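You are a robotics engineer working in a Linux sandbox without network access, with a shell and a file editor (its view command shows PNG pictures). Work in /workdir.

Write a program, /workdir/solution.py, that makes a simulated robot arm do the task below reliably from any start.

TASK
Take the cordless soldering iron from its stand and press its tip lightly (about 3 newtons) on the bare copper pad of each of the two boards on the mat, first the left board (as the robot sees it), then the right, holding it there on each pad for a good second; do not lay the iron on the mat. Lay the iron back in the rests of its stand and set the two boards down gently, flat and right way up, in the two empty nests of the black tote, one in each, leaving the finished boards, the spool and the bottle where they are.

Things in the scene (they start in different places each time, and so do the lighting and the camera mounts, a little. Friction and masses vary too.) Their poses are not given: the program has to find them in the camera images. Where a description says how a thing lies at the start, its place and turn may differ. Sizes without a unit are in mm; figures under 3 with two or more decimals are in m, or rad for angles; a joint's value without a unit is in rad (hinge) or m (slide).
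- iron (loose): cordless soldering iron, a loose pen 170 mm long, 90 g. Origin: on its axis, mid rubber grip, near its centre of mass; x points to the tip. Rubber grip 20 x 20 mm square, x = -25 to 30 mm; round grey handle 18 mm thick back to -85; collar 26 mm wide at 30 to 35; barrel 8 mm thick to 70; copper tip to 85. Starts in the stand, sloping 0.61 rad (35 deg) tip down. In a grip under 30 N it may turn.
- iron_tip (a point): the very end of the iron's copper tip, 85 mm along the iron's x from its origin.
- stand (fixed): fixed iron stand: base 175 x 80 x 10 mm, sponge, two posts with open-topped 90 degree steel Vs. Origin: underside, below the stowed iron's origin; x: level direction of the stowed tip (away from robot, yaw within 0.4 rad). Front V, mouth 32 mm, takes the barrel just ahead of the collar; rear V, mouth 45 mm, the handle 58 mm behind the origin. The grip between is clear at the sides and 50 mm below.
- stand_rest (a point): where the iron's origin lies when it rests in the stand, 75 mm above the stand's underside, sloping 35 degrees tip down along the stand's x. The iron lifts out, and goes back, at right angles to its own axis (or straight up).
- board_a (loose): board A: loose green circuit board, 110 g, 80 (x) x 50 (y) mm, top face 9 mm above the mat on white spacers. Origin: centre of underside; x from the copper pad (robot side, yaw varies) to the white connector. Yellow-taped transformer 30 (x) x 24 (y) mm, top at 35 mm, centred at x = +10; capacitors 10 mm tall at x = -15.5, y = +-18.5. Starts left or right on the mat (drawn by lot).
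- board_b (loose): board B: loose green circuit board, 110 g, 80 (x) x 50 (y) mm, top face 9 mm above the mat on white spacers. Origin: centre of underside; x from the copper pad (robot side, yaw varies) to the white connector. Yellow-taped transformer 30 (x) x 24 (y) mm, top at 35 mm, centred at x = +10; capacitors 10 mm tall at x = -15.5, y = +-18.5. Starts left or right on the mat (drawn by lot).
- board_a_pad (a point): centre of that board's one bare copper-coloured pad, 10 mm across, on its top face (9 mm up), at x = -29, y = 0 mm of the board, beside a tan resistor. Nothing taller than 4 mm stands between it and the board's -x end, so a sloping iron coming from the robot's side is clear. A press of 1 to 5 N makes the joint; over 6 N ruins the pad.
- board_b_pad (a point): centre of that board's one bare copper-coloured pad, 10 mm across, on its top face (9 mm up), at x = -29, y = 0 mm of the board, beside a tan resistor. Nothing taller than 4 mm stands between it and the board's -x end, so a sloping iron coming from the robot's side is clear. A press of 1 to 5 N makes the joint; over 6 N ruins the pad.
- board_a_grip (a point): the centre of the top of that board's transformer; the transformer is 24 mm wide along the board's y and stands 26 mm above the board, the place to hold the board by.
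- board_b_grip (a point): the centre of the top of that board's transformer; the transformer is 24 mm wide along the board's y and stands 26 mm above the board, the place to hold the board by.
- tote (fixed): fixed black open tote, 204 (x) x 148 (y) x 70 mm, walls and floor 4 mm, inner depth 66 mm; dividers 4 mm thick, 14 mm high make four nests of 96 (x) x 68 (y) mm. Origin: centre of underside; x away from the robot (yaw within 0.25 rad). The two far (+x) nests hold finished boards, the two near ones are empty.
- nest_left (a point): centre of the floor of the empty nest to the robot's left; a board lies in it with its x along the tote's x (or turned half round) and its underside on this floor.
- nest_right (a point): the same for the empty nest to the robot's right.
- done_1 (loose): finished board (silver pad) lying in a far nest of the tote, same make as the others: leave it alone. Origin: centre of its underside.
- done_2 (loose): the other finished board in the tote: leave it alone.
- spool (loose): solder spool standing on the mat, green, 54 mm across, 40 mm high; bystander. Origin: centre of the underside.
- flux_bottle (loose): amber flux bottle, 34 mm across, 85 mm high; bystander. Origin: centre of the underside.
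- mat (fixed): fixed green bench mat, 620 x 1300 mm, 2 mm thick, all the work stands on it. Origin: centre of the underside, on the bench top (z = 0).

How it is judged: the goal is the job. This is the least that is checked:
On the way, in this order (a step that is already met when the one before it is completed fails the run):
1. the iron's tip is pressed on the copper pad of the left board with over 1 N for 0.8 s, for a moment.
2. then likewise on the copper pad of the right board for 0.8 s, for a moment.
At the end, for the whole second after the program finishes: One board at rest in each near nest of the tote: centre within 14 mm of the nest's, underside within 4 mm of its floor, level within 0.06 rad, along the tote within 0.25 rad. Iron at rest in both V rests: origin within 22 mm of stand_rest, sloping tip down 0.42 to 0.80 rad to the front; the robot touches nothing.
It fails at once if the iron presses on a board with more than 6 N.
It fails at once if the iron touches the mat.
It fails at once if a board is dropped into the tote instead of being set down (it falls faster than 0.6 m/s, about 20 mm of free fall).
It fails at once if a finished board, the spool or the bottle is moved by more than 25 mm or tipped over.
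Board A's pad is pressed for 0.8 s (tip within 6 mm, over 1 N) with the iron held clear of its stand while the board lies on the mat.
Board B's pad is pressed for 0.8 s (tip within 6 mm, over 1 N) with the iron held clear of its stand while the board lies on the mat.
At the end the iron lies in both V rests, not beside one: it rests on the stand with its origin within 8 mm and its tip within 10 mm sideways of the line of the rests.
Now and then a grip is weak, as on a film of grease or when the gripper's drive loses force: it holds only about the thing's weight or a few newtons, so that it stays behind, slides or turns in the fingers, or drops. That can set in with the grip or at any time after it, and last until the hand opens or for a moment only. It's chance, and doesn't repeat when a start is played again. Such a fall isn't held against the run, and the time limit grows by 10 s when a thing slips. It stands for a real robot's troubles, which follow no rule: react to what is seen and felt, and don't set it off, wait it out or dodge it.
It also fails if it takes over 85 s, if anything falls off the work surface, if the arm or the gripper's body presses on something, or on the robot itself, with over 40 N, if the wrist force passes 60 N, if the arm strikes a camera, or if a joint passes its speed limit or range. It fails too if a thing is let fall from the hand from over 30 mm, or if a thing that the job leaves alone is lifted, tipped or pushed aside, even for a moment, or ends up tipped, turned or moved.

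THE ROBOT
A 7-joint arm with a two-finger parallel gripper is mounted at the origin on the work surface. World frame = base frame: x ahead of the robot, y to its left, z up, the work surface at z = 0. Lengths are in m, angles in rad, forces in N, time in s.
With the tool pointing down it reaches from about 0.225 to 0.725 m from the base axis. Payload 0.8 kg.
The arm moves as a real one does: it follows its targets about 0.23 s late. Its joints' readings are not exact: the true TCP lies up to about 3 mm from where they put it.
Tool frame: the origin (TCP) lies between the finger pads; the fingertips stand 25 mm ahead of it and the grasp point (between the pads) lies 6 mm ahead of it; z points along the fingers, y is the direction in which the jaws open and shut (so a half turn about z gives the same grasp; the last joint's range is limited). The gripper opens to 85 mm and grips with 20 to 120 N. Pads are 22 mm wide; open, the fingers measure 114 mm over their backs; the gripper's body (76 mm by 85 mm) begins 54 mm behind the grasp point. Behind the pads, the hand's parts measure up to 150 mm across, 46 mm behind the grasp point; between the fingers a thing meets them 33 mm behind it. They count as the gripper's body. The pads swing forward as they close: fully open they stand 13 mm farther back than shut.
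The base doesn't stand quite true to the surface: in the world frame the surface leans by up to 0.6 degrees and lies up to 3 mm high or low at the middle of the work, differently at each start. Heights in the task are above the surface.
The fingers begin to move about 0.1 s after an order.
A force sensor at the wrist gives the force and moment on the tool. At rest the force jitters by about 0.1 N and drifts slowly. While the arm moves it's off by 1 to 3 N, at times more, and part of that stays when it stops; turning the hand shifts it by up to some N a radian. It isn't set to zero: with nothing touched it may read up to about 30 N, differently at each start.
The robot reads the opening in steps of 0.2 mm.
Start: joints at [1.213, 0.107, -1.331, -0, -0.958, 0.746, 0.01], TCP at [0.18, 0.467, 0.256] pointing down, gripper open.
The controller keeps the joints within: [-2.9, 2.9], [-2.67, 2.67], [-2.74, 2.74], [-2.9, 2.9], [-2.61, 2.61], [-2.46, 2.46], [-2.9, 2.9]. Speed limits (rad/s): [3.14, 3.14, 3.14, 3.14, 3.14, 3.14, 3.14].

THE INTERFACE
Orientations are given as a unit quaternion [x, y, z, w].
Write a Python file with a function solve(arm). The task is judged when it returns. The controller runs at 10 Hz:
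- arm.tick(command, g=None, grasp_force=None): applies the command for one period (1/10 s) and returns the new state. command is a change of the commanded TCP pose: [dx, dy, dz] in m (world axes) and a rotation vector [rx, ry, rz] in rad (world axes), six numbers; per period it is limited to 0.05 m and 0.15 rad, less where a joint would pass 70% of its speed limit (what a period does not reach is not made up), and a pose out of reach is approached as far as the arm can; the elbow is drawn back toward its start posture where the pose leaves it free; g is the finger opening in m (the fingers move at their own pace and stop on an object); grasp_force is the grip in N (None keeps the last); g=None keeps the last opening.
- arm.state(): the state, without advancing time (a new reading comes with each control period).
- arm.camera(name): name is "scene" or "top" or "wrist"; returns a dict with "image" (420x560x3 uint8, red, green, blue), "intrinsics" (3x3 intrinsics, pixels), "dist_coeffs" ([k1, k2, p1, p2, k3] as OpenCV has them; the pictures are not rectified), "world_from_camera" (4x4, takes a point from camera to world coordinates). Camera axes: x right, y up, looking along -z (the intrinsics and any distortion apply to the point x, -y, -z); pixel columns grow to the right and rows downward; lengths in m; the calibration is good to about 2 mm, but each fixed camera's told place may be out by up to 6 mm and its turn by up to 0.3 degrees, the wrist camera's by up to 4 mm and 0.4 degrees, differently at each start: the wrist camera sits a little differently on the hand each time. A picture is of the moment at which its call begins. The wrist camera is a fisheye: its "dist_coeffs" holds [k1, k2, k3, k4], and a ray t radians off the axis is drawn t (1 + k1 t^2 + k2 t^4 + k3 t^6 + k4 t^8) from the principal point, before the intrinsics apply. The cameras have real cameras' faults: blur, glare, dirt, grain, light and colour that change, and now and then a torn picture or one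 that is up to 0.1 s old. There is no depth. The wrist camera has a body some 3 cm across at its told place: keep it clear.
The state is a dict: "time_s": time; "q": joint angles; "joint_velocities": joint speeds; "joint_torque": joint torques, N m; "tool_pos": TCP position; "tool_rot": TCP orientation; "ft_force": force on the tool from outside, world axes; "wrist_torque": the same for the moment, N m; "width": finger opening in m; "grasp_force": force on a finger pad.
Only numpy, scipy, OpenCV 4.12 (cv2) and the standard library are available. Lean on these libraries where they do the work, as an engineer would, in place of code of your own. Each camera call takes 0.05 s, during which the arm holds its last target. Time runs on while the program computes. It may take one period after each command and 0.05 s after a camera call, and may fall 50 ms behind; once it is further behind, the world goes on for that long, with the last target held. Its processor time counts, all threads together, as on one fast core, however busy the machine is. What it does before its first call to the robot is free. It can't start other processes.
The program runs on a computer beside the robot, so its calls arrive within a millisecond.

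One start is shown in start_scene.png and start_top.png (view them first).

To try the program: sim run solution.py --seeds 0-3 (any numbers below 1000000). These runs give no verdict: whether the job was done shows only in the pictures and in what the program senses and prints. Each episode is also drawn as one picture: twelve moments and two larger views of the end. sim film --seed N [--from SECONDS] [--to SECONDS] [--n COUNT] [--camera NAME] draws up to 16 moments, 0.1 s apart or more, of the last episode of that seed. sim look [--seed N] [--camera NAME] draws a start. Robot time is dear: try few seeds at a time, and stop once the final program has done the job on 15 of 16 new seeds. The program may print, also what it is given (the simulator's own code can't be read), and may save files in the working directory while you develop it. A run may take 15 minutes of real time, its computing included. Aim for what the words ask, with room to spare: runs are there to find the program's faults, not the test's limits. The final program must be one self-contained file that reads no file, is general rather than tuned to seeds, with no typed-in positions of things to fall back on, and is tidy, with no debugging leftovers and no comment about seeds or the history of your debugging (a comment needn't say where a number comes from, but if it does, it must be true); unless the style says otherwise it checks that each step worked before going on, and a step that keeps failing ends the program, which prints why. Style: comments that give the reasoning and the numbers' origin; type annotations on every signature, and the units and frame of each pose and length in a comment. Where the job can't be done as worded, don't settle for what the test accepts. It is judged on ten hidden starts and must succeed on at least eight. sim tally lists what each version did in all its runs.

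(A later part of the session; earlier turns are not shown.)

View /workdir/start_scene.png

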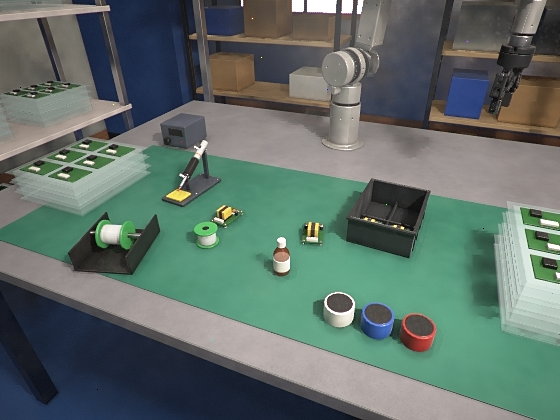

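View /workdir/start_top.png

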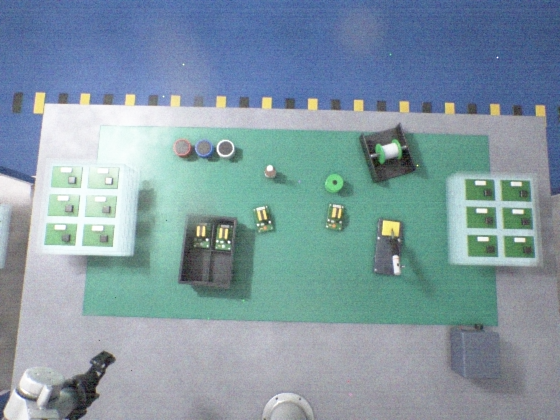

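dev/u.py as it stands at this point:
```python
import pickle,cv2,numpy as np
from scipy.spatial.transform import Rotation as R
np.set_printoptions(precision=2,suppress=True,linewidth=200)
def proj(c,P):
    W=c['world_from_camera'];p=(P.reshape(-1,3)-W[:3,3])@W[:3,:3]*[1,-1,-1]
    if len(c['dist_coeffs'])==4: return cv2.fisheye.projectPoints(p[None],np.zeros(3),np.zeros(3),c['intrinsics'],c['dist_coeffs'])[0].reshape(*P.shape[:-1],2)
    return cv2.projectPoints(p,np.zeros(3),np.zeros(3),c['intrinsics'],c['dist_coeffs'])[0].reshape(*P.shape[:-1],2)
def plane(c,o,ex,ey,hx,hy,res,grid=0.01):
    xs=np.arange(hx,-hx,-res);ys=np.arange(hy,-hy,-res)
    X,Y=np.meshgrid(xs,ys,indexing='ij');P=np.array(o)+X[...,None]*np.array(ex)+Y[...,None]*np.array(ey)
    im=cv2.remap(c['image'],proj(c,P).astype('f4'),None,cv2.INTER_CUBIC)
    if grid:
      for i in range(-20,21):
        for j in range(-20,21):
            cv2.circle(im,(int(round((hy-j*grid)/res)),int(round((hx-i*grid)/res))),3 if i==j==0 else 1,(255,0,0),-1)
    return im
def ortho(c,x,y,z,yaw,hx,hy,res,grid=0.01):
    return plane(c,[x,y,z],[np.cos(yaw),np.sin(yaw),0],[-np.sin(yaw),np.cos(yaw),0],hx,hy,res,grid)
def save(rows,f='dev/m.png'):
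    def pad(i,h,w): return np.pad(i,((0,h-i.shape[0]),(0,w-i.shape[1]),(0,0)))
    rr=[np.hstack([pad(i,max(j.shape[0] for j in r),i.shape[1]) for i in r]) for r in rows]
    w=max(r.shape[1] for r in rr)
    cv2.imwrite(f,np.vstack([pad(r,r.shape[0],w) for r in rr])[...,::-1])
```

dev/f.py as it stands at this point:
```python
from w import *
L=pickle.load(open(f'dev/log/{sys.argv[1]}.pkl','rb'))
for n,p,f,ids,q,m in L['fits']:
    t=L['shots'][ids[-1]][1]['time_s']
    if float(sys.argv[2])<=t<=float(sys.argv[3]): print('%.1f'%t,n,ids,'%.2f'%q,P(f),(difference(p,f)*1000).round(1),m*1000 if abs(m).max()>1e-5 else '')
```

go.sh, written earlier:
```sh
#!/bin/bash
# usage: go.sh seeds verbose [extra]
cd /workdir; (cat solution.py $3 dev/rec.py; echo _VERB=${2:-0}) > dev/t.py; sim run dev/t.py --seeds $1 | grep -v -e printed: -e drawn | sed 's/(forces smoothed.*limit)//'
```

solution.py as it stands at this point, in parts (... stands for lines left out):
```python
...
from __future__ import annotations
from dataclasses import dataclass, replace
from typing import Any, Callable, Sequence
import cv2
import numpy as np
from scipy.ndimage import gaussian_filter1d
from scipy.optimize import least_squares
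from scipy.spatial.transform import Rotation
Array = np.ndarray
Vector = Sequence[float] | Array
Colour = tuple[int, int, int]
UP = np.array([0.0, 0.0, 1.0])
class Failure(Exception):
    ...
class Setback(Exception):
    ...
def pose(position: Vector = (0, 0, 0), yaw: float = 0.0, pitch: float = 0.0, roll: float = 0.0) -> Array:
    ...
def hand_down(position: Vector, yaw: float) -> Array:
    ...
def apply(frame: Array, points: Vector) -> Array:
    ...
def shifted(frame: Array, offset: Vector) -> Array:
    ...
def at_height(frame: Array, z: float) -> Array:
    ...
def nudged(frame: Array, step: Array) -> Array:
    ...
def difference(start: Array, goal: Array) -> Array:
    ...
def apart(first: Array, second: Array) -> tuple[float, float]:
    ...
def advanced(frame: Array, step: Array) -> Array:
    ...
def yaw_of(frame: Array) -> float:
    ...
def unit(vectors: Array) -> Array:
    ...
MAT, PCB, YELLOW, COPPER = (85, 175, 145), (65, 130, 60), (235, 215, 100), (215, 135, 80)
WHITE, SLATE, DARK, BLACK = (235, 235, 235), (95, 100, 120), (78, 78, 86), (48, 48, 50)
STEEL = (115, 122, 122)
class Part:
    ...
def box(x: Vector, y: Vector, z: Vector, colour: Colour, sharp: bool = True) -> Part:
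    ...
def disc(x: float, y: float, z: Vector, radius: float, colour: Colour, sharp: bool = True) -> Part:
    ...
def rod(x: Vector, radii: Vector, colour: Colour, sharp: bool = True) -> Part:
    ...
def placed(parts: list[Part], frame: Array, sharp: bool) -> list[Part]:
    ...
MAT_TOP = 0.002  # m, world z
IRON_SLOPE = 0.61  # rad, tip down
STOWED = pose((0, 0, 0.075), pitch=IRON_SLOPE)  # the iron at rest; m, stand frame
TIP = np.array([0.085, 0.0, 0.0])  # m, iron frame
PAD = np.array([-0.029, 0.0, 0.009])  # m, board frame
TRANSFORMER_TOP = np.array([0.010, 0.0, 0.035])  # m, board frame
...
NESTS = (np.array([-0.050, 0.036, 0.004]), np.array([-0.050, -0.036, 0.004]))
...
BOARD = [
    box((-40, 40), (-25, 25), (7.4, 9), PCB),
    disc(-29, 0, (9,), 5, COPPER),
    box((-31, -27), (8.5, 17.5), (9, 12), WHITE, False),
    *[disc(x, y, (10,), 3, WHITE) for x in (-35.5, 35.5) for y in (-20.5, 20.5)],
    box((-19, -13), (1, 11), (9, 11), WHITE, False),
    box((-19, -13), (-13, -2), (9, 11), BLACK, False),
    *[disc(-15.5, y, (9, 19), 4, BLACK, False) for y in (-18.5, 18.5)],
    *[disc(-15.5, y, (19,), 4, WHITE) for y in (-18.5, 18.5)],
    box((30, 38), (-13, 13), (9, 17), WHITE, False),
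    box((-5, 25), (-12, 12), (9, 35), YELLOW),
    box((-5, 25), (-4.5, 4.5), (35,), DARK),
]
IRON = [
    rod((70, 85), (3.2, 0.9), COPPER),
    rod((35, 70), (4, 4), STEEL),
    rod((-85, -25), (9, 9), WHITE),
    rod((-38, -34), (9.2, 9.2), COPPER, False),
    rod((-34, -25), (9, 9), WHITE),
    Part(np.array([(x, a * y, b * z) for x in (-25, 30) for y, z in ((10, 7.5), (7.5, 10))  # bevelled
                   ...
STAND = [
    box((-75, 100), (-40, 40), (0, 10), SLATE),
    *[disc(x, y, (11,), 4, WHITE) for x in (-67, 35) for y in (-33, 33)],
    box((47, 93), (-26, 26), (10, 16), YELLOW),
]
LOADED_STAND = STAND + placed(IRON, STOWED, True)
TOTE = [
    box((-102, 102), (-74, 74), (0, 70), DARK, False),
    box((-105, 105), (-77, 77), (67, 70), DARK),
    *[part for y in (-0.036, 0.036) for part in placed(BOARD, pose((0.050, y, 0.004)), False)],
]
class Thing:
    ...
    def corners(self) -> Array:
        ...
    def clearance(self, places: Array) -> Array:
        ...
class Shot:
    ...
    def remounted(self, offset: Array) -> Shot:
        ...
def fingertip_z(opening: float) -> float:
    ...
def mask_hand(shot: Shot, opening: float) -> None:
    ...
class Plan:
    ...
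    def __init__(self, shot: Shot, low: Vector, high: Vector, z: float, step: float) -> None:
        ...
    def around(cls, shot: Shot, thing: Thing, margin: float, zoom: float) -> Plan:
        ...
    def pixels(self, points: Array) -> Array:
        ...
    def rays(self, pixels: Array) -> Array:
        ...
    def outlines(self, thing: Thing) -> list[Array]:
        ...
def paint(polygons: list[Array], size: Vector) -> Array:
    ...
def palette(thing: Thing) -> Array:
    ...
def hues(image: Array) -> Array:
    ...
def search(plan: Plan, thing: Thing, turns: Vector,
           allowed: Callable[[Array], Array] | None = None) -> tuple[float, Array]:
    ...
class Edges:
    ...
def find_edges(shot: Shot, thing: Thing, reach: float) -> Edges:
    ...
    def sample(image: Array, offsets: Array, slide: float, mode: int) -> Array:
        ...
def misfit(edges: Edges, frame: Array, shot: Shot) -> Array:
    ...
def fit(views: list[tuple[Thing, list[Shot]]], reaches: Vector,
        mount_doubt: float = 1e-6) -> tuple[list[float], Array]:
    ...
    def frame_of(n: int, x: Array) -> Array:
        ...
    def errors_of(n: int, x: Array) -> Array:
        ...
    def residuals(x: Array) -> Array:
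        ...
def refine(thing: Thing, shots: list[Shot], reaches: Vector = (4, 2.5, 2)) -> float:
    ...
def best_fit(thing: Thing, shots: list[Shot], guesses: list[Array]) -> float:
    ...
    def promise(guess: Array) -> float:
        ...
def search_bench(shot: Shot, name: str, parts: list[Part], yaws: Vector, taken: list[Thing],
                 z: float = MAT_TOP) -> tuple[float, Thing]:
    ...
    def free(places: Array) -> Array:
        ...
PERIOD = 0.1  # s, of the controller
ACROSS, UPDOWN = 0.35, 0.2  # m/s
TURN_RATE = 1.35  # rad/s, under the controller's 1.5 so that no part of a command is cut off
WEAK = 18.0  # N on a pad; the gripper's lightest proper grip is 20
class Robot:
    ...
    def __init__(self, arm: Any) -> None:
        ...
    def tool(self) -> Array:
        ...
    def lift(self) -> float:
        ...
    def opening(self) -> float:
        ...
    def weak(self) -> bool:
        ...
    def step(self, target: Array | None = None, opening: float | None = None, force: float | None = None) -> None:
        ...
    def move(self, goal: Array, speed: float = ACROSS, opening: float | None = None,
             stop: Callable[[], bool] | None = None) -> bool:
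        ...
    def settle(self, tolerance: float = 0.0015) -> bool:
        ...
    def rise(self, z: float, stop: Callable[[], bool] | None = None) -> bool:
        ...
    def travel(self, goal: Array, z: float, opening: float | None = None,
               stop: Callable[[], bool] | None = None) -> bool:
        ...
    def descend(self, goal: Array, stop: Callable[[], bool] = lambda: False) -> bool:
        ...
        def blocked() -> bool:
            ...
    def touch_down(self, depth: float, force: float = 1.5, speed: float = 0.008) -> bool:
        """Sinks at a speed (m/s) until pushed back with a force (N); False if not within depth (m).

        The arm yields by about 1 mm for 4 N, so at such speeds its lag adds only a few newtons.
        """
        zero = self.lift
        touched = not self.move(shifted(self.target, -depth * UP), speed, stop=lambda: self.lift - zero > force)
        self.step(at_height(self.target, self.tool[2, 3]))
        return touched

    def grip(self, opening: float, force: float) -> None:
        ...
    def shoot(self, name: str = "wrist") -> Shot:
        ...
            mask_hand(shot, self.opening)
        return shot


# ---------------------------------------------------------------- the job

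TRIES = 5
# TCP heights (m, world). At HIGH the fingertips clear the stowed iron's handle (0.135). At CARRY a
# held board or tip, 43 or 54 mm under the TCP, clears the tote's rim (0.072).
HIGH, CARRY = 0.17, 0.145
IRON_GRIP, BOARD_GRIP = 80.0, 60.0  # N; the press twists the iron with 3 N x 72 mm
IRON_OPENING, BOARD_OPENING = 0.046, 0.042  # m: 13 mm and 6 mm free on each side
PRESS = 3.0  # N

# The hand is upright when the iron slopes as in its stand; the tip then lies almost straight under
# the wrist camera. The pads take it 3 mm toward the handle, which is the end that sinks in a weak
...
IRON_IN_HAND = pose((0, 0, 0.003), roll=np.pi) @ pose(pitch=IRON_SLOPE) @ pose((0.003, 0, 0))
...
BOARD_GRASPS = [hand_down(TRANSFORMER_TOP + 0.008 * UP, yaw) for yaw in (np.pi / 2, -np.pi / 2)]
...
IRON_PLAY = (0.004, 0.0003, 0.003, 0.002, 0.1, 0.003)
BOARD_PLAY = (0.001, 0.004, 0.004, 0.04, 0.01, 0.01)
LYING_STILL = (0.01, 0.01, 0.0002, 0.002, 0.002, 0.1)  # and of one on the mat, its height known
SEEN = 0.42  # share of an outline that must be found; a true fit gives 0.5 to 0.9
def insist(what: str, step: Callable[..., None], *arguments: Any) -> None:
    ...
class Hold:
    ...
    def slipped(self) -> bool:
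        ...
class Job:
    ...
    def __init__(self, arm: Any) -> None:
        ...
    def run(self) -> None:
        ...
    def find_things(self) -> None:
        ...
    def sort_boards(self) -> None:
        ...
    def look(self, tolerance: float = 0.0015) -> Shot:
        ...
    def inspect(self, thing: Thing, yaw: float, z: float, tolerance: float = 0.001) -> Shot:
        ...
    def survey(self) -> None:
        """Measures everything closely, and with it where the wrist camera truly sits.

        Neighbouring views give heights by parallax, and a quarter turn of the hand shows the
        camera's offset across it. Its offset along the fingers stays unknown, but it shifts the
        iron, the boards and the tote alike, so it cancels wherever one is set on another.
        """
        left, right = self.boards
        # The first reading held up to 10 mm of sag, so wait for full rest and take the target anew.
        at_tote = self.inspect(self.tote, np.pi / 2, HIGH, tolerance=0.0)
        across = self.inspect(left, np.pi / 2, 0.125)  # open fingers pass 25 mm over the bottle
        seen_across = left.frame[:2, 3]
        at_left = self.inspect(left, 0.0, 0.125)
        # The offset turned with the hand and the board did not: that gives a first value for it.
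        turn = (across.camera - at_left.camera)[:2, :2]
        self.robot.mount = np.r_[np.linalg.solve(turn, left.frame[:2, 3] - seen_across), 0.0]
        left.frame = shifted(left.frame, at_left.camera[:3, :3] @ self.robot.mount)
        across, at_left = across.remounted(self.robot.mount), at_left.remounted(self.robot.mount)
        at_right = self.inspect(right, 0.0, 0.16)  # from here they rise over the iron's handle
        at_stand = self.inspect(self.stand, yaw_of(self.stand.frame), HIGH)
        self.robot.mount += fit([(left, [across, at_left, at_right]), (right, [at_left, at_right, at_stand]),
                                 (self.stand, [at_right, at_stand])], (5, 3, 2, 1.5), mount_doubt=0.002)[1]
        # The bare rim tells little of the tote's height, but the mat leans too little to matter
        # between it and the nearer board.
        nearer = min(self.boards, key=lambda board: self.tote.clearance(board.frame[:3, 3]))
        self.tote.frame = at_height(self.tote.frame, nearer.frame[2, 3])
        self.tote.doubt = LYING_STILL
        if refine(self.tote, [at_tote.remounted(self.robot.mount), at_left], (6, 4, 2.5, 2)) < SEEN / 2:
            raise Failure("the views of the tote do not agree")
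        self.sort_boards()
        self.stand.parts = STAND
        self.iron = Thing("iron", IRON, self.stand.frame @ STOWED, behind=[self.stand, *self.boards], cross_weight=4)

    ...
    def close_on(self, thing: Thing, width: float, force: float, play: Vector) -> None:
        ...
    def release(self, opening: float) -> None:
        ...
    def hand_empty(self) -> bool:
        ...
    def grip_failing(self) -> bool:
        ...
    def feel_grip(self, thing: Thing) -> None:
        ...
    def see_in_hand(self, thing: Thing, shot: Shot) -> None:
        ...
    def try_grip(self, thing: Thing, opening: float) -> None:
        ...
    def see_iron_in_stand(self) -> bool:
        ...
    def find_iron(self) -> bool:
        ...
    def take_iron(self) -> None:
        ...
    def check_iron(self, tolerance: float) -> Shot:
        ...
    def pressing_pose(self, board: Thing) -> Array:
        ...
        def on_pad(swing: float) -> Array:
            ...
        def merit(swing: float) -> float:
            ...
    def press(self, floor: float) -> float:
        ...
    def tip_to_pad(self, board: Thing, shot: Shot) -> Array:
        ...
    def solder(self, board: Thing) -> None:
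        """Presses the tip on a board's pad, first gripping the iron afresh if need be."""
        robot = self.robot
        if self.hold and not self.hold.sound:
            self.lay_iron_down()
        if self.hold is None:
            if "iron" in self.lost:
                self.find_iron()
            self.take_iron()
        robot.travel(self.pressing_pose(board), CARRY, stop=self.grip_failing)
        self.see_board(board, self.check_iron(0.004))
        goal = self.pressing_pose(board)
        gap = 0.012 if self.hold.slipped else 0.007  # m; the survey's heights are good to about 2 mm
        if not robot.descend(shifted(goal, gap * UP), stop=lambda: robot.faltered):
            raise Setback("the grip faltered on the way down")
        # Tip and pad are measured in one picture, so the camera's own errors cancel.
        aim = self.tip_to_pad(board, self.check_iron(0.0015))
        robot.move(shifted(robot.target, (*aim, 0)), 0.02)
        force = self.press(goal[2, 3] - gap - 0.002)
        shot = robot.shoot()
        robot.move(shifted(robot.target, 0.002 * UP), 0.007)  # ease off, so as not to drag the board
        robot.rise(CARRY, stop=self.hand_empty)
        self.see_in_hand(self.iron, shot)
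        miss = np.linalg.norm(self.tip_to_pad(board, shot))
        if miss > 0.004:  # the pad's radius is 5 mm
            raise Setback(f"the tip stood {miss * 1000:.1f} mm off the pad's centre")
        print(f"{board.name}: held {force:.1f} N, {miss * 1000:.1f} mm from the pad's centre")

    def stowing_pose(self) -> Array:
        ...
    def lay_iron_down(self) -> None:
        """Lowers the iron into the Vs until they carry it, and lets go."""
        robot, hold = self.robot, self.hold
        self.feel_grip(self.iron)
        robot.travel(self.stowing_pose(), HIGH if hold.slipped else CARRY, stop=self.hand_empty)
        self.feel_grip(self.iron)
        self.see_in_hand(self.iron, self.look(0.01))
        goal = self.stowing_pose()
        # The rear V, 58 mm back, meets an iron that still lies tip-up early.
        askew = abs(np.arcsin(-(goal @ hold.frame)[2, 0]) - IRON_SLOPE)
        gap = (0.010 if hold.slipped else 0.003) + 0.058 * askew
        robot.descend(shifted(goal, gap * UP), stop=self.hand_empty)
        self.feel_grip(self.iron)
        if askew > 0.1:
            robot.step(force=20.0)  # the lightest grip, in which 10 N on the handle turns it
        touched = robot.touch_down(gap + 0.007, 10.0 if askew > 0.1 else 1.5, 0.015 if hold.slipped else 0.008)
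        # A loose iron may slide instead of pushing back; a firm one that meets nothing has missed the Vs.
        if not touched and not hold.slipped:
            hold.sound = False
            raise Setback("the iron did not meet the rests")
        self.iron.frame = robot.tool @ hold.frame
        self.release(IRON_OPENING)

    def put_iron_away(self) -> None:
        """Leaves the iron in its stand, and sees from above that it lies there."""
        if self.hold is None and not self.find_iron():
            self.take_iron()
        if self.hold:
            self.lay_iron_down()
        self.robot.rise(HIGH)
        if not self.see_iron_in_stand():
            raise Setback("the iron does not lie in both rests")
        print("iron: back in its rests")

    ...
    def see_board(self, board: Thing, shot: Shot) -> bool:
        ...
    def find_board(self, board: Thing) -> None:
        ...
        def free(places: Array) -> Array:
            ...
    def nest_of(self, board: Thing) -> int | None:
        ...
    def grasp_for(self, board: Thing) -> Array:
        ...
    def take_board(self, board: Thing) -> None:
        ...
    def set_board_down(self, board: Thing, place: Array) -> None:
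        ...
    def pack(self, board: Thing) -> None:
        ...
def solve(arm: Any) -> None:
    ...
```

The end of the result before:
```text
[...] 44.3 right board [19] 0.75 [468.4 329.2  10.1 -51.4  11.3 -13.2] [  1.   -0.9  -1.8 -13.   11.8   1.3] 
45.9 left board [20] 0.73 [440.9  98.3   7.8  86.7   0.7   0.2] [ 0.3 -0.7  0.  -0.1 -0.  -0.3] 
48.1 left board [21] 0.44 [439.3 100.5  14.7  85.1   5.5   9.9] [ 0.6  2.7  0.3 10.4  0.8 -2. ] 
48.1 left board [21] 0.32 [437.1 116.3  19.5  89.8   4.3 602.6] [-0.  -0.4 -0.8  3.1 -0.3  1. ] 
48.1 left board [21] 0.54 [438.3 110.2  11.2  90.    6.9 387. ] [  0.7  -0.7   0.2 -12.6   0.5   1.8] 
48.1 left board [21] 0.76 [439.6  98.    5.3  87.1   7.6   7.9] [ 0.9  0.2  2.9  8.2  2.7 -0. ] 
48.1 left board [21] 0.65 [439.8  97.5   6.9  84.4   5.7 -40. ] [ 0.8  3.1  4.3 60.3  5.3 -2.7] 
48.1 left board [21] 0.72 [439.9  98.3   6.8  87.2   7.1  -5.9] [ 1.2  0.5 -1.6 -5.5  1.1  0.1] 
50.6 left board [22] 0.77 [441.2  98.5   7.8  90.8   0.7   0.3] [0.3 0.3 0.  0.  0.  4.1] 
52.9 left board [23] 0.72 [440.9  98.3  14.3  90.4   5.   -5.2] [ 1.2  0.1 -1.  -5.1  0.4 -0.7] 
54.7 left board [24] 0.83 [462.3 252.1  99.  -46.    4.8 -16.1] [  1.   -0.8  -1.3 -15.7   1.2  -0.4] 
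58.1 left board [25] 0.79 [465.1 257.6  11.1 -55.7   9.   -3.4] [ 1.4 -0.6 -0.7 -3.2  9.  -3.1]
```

```bash
cd /workdir; python3 -c "
import pickle,numpy as np
L=pickle.load(open('dev/log/19198263.pkl','rb'))
s=max((s for T,s in L['ticks']),key=lambda s:s['q'][2]);print(s['q'].round(2),s['tool_pos'])"
sed -i 's/^HIGH, CARRY = 0.17, 0.145/HIGH, CARRY = 0.18, 0.145/; s/self.inspect(right, 0.0, 0.16) /self.inspect(right, 0.0, 0.165) /' solution.py; dev/go.sh 9-16
```

```text
[-0.    0.67 -0.86  0.   -0.71  0.9  -1.73] [ 0.67056047 -0.00737793  0.17003974]
seed 9: ran (55.46 s, 0.71 s of it while the program computed)
  peaks : {'wrist_N': 3.43, 'joint_speed': 0.45}
    [0.0] key 8671642
    [22.3] left board: held 2.9 N, 0.3 mm from the pad's centre
    [29.4] right board: held 2.9 N, 0.6 mm from the pad's centre
    [34.6] iron: back in its rests
    [45.2] right board: in its nest, 1.6 mm from the centre
    [54.0] left board: in its nest, 2.2 mm from the centre
    [54.0] Done.
    [54.0] 12.6:w18.8/g79 14.6:w19.8/g9 14.7:w18.4/g78 33.4:w31.7/g0 38.5:w29.0/g38 38.6:w28.4/g64 39.8:w29.4/g27 39.9:w28.0/g65 44.1:w40.9/g0 48.1:w29.0/g38 48.2:w28.4/g64 52.9:w41.1/g0
seed 10: ran (55.38 s, 0.83 s of it while the program computed)
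  peaks : {'wrist_N': 5.69, 'joint_speed': 0.44}
    [0.0] key 5427514
    [21.8] left board: held 3.2 N, 0.2 mm from the pad's centre
    [29.2] right board: held 3.2 N, 0.5 mm from the pad's centre
    [34.0] iron: back in its rests
    [44.5] right board: in its nest, 2.3 mm from the centre
    [53.9] left board: in its nest, 1.5 mm from the centre
    [53.9] Done.
    [53.9] 12.8:w19.0/g78 32.7:w32.1/g0 38.1:w29.0/g40 38.2:w28.6/g64 43.4:w41.3/g0 47.7:w29.0/g41 47.8:w28.6/g64 52.8:w41.3/g0
seed 11: ran (56.77 s, 0.82 s of it while the program computed)
  peaks : {'wrist_N': 5.87, 'joint_speed': 0.46}
    [0.0] key 12916323
    [22.5] left board: held 3.0 N, 0.3 mm from the pad's centre
    [30.3] right board: held 3.2 N, 0.2 mm from the pad's centre
    [34.9] iron: back in its rests
    [45.8] right board: in its nest, 2.8 mm from the centre
    [55.3] left board: in its nest, 4.6 mm from the centre
    [55.3] Done.
    [55.3] 12.9:w19.0/g78 33.6:w32.1/g0 38.8:w29.0/g40 38.9:w28.6/g64 44.7:w41.1/g0 48.9:w29.0/g41 49.0:w28.6/g64 54.2:w41.3/g0
seed 12: stopped at 30.69 s: the force at the wrist passed 60 N (30.69 s, 0.75 s of it while the program computed)
  peaks : {'wrist_N': 60.09, 'joint_speed': 0.44}
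    [0.0] key 6457275
    [21.9] left board: held 2.8 N, 0.4 mm from the pad's centre
    [29.4] right board: held 2.9 N, 0.3 mm from the pad's centre
    [30.6] 12.5:w18.8/g79 30.4:w18.8/g83 30.5:w18.8/g109 30.6:w18.8/g119
seed 13: ran (53.6 s, 0.85 s of it while the program computed)
  peaks : {'wrist_N': 5.69, 'joint_speed': 0.44}
    [0.0] key 3908212
    [21.1] left board: held 3.0 N, 0.4 mm from the pad's centre
    [27.9] right board: held 3.0 N, 0.3 mm from the pad's centre
    [32.6] iron: back in its rests
    [43.0] right board: in its nest, 1.9 mm from the centre
    [52.1] left board: in its nest, 1.8 mm from the centre
    [52.1] Done.
    [52.1] 12.7:w18.8/g79 31.4:w32.1/g0 36.4:w29.0/g38 36.5:w28.4/g64 41.9:w41.1/g0 46.0:w29.0/g38 46.1:w28.4/g64 51.0:w41.1/g0
seed 14: ran (57.06 s, 0.71 s of it while the program computed)
  peaks : {'wrist_N': 53.22, 'joint_speed': 0.66}
    [0.0] key 10652692
    [22.7] left board: held 3.3 N, 0.4 mm from the pad's centre
    [30.0] right board: held 3.0 N, 0.2 mm from the pad's centre
    [35.3] iron: back in its rests
    [45.9] right board: in its nest, 3.1 mm from the centre
    [55.6] left board: in its nest, 1.9 mm from the centre
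    [55.6] Done.
    [55.6] 12.9:w18.8/g78 31.1:w18.8/g91 31.2:w18.8/g104 31.3:w18.8/g110 31.5:w18.8/g114 32.2:w18.6/g83 34.0:w32.1/g0 38.8:w29.0/g39 38.9:w28.4/g64 44.8:w41.1/g0 49.2:w29.0/g39 49.3:w28.4/g64 54.5:w41.1/g0
seed 15: ran (55.56 s, 0.71 s of it while the program computed)
  peaks : {'wrist_N': 3.69, 'joint_speed': 0.44}
    [0.0] key 3955094
    [21.8] left board: held 3.0 N, 0.1 mm from the pad's centre
    [29.4] right board: held 3.2 N, 0.2 mm from the pad's centre
    [33.8] iron: back in its rests
    [44.8] right board: in its nest, 1.7 mm from the centre
    [54.1] left board: in its nest, 1.6 mm from the centre
    [54.1] Done.
    [54.1] 12.7:w18.8/g79 32.5:w32.1/g0 37.7:w29.0/g37 37.8:w28.4/g63 43.7:w41.1/g0 48.1:w29.0/g36 48.2:w28.4/g63 53.0:w41.1/g0
seed 16: ran (56.2 s, 0.75 s of it while the program computed)
  peaks : {'wrist_N': 15.56, 'joint_speed': 0.49}
    [0.0] key 9367818
    [21.6] left board: held 2.9 N, 0.2 mm from the pad's centre
    [29.2] right board: held 3.4 N, 0.2 mm from the pad's centre
    [33.6] iron: back in its rests
    [45.0] right board: in its nest, 2.1 mm from the centre
    [54.8] left board: in its nest, 1.8 mm from the centre
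    [54.8] Done.
    [54.8] 12.5:w18.8/g79 32.5:w32.1/g0 38.0:w29.0/g39 38.0:w28.4/g64 43.9:w41.1/g0 48.4:w29.0/g39 48.5:w28.6/g64 53.6:w41.1/g0
8 run
```

```bash
cd /workdir; sim film --seed 12 --from 30.0 --to 30.6 --n 4 --camera wrist; cat > dev/pk.py <<'E'
from u import *
import sys
from scipy.ndimage import median_filter
for k in sys.argv[1:]:
    L=pickle.load(open(f'dev/log/{k}.pkl','rb'))
    F=np.array([s['ft_force'] for T,s in L['ticks']]);t=np.array([s['time_s'] for T,s in L['ticks']])
    D=F-median_filter(F,(61,1));n=np.linalg.norm(D,axis=1)
    print(k,' '.join('%.1f:%s'%(t[i],D[i].round(0)) for i in np.nonzero(n>4.3)[0]))
E
python3 dev/pk.py 9367818 12916323 5427514 3908212; python3 dev/f.py 12916323 36 60
```

```bash
cd /workdir; cp $(ls -t pics/part_*_12.png | head -1) dev/m.png
```

View /workdir/dev/m.png

```text
picture: /workdir/pics/part_1_12.png
9367818 30.0:[-3. 13.  1.] 38.0:[-1. -0. 13.] 43.6:[-1. -1.  6.] 43.8:[-2. -1.  6.] 48.4:[ 0. -1. 12.]
12916323 38.8:[-1.  0.  5.] 48.9:[ 0.  0. 13.] 49.1:[0. 0. 6.] 49.2:[ 0. -0.  6.] 49.3:[ 0. -0.  6.] 54.0:[-1. -0.  4.] 54.1:[-1. -0.  5.]
5427514 47.7:[-0.  0. 12.] 52.6:[-1. -0.  6.] 52.7:[-1. -0.  6.]
3908212 31.1:[-0.  1.  5.] 31.2:[-0.  1.  5.] 36.4:[-2.  0. 13.] 46.0:[-2. -0. 13.] 50.9:[-1. -1.  6.] 51.0:[-1. -1.  6.]
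37.1 right board [16] 0.69 [584.1 -94.9  -2.1 -19.3  -0.3  -0.7] [-0.3 -0.7 -0.  -0.  -0.   3. ] 
39.6 right board [17] 0.67 [582.7 -95.4   5.5 -22.8   3.9 -21. ] [  0.4  -0.9  -0.3 -21.    0.4  -3.6] 
42.3 right board [18] 0.70 [ 534.   303.1   99.9 -225.8   -0.1   -2.4] [ 0.5 -0.6 -1.  -1.8 -1.2 -2.9] 
45.8 right board [19] 0.79 [ 535.7  307.4   -1.5 -230.9   -4.3   -9. ] [ 1.5 -1.6 -1.7 -8.8 -1.5 -2.5] 
47.4 left board [20] 0.79 [568.1  96.7  -3.8 365.7   0.3  -1.5] [-0.  -1.2  0.   0.1 -0.  -0.4] 
49.7 left board [21] 0.64 [566.5  95.7   1.9 363.8   6.8  -8.2] [ 1.2 -0.7 -1.2 -7.7 -2.8 -1.8] 
51.7 left board [22] 0.75 [ 520.   234.5  101.6 -204.1    2.2   -2. ] [ 1.  -0.5  0.2 -2.7  1.8  0.5] 
55.3 left board [23] 0.81 [ 522.2  237.2   -0.2 -224.    -4.6   -5.1] [ 4.3 -1.7 -0.4 -5.  -2.6  4.4]
```

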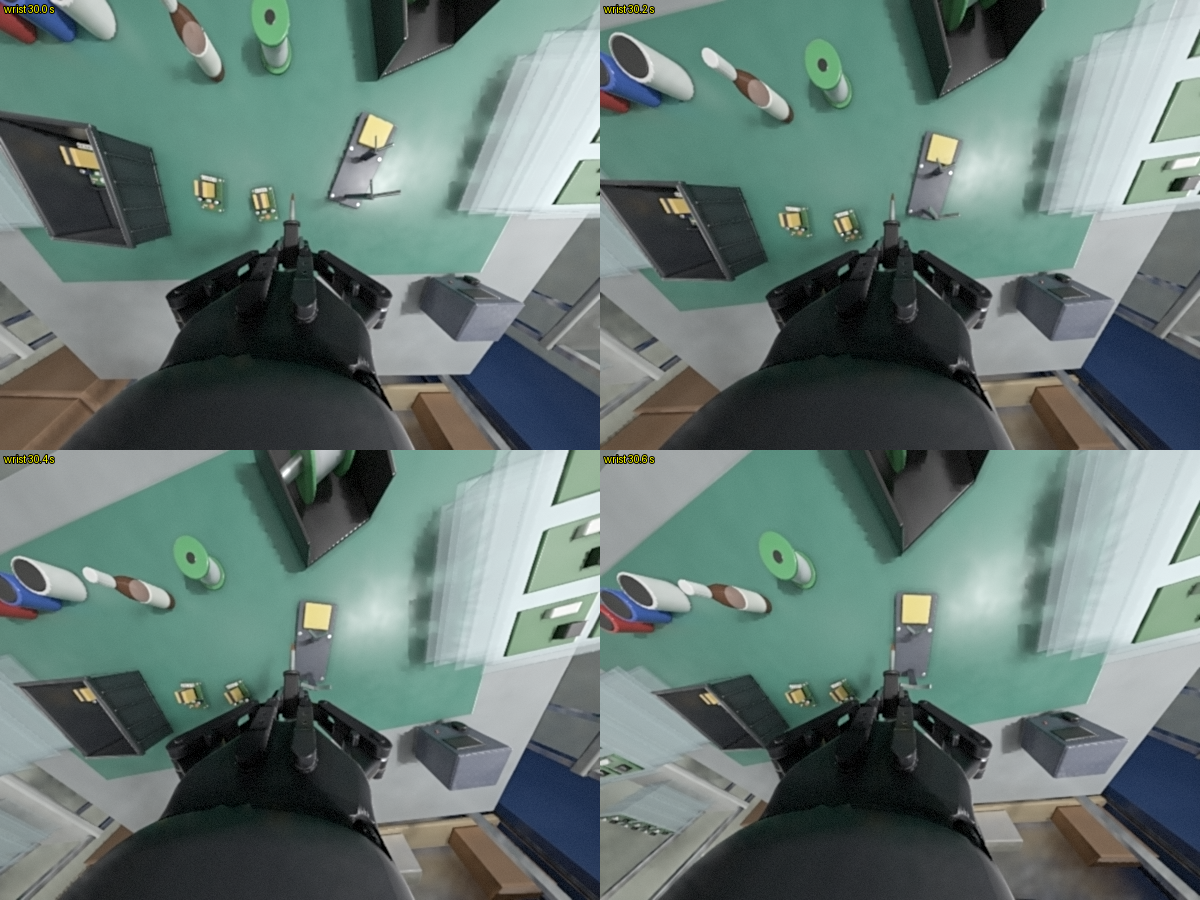

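```bash
cd /workdir; python3 - <<'E'
s=open('solution.py').read()
s=s.replace('''# TCP heights (m, world). At HIGH the fingertips clear the stowed iron's handle (0.135). At CARRY a
# held board or tip, 43 or 54 mm under the TCP, clears the tote's rim (0.072).
HIGH, CARRY = 0.18, 0.145''','''# TCP heights (m, world). A held board or tip hangs 43 or 54 mm under the TCP. At CARRY it clears the
# tote's rim (0.072), at HIGH the stand's rear V (0.12), and the fingers the stowed handle (0.135).
HIGH, CARRY = 0.195, 0.145''')
s=s.replace("HIGH if hold.slipped else CARRY","HIGH")
s=s.replace('''            self.take_iron()
        robot.travel(self.pressing_pose(board), CARRY, stop=self.grip_failing)
''','''            self.take_iron()
        by_the_stand = self.stand.clearance(robot.target[:3, 3]) < 0.1 or robot.target[1, 3] < self.stand.frame[1, 3]
        robot.travel(self.pressing_pose(board), HIGH if by_the_stand else CARRY, stop=self.grip_failing)
''')
s=s.replace('''        if self.hold and not self.hold.sound:
            self.lay_iron_down()
        if self.hold is None:
            if "iron" in self.lost:
                self.find_iron()
            self.take_iron()
        by_the_stand = self.stand.clearance(robot.target[:3, 3]) < 0.1 or robot.target[1, 3] < self.stand.frame[1, 3]
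        robot.travel(self.pressing_pose(board), HIGH if by_the_stand else CARRY, stop=self.grip_failing)
''','''        if self.hold and not self.hold.sound:
            self.lay_iron_down()
        z = CARRY if self.hold else HIGH  # only the way from board to board is sure to miss the stand
        if self.hold is None:
            if "iron" in self.lost:
                self.find_iron()
            self.take_iron()
        robot.travel(self.pressing_pose(board), z, stop=self.grip_failing)
''')
s=s.replace("self.inspect(self.tote, np.pi / 2, HIGH,","self.inspect(self.tote, np.pi / 2, 0.17,").replace("yaw_of(self.stand.frame), HIGH)","yaw_of(self.stand.frame), 0.18)")
s=s.replace('''        self.step(at_height(self.target, self.tool[2, 3]))
        return touched''','''        self.step(at_height(self.target, self.tool[2, 3] + 0.001))  # or it would sink that far on letting go
        return touched''')
open('solution.py','w').write(s)
E
cat > dev/inj.py <<'E'

# dev only: open the fingers N ticks after the k-th grip
_s1=solve
def solve(arm):
    key=int(abs(arm.state()['ft_force'][0])*1e6)
    plan=dict(_PLAN[key])
    class A:
        n=0;k=0
        def state(s): return arm.state()
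        def camera(s,n): return arm.camera(n)
        def tick(s,c,g=None,f=None):
            if g==0.0 and getattr(s,'g',1)!=0.0: s.k+=1;s.n=0
            if g is not None: s.g=g
            s.n+=1
            if s.k in plan and s.g==0.0:
                if s.n==plan[s.k]: g=arm.state()['width']+0.004;print('INJECT')
                if s.n==plan[s.k]+3: g=0.0
            return arm.tick(c,g,f)
    _s1(A())
_PLAN={6457275:{1:30},10652692:{2:24},9367818:{2:33}}
E
dev/go.sh 12,14,16 0 dev/inj.py
```

```text
seed 12: ran (30.72 s, 1.22 s of it while the program computed)
  peaks : {'wrist_N': 23.37, 'joint_speed': 0.73}
    [0.0] key 6457275
    [15.7] INJECT
    [16.4] soldering the left board: the iron slipped out of the fingers
    [22.8] soldering the left board: something was in the way going down
    [25.0] soldering the left board: something was in the way going down
    [27.2] soldering the left board: something was in the way going down
    [29.4] soldering the left board: something was in the way going down
    [29.4] Stopped: soldering the left board went wrong 5 times.
    [29.4] 12.8:w18.8/g79 15.9:w22.8/g0
seed 14: ran (70.41 s, 1.71 s of it while the program computed)
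  peaks : {'wrist_N': 3.47, 'joint_speed': 0.44}
    [0.0] key 10652692
    [23.1] left board: held 2.8 N, 0.5 mm from the pad's centre
    [30.3] right board: held 3.4 N, 0.2 mm from the pad's centre
    [36.2] iron: back in its rests
    [42.1] INJECT
    [42.6] packing the right board: the right board slipped out of the fingers
    [49.8] packing the right board: the right board did not come along firmly
    [59.3] right board: in its nest, 2.9 mm from the centre
    [69.0] left board: in its nest, 1.8 mm from the centre
    [69.0] Done.
    [69.0] 13.3:w18.8/g78 34.8:w32.1/g0 39.9:w29.0/g39 40.0:w28.6/g64 42.3:w32.6/g0 47.7:w29.0/g39 47.8:w28.4/g64 48.0:w29.8/g7 49.8:w41.5/g0 52.7:w29.0/g39 52.8:w28.4/g64 58.2:w41.1/g0 62.6:w29.0/g39 62.7:w28.4/g64 62.9:w29.4/g25 67.9:w41.5/g0
seed 16: ran (59.53 s, 1.72 s of it while the program computed)
  peaks : {'wrist_N': 5.52, 'joint_speed': 0.47}
    [0.0] key 9367818
    [23.2] left board: held 2.9 N, 0.1 mm from the pad's centre
    [31.6] right board: held 3.2 N, 0.1 mm from the pad's centre
    [36.7] iron: back in its rests
    [44.4] INJECT
    [45.4] packing the right board: the right board slipped out of the fingers
    [48.0] right board: lies flat in a nest after all
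    [58.1] left board: in its nest, 1.7 mm from the centre
    [58.1] Done.
    [58.1] 13.0:w18.8/g79 16.4:w19.8/g8 16.5:w18.6/g78 35.4:w31.9/g0 41.2:w29.0/g39 41.3:w28.4/g64 44.6:w32.4/g0 51.7:w29.0/g39 51.8:w28.6/g64 57.0:w41.1/g0
3 run
```

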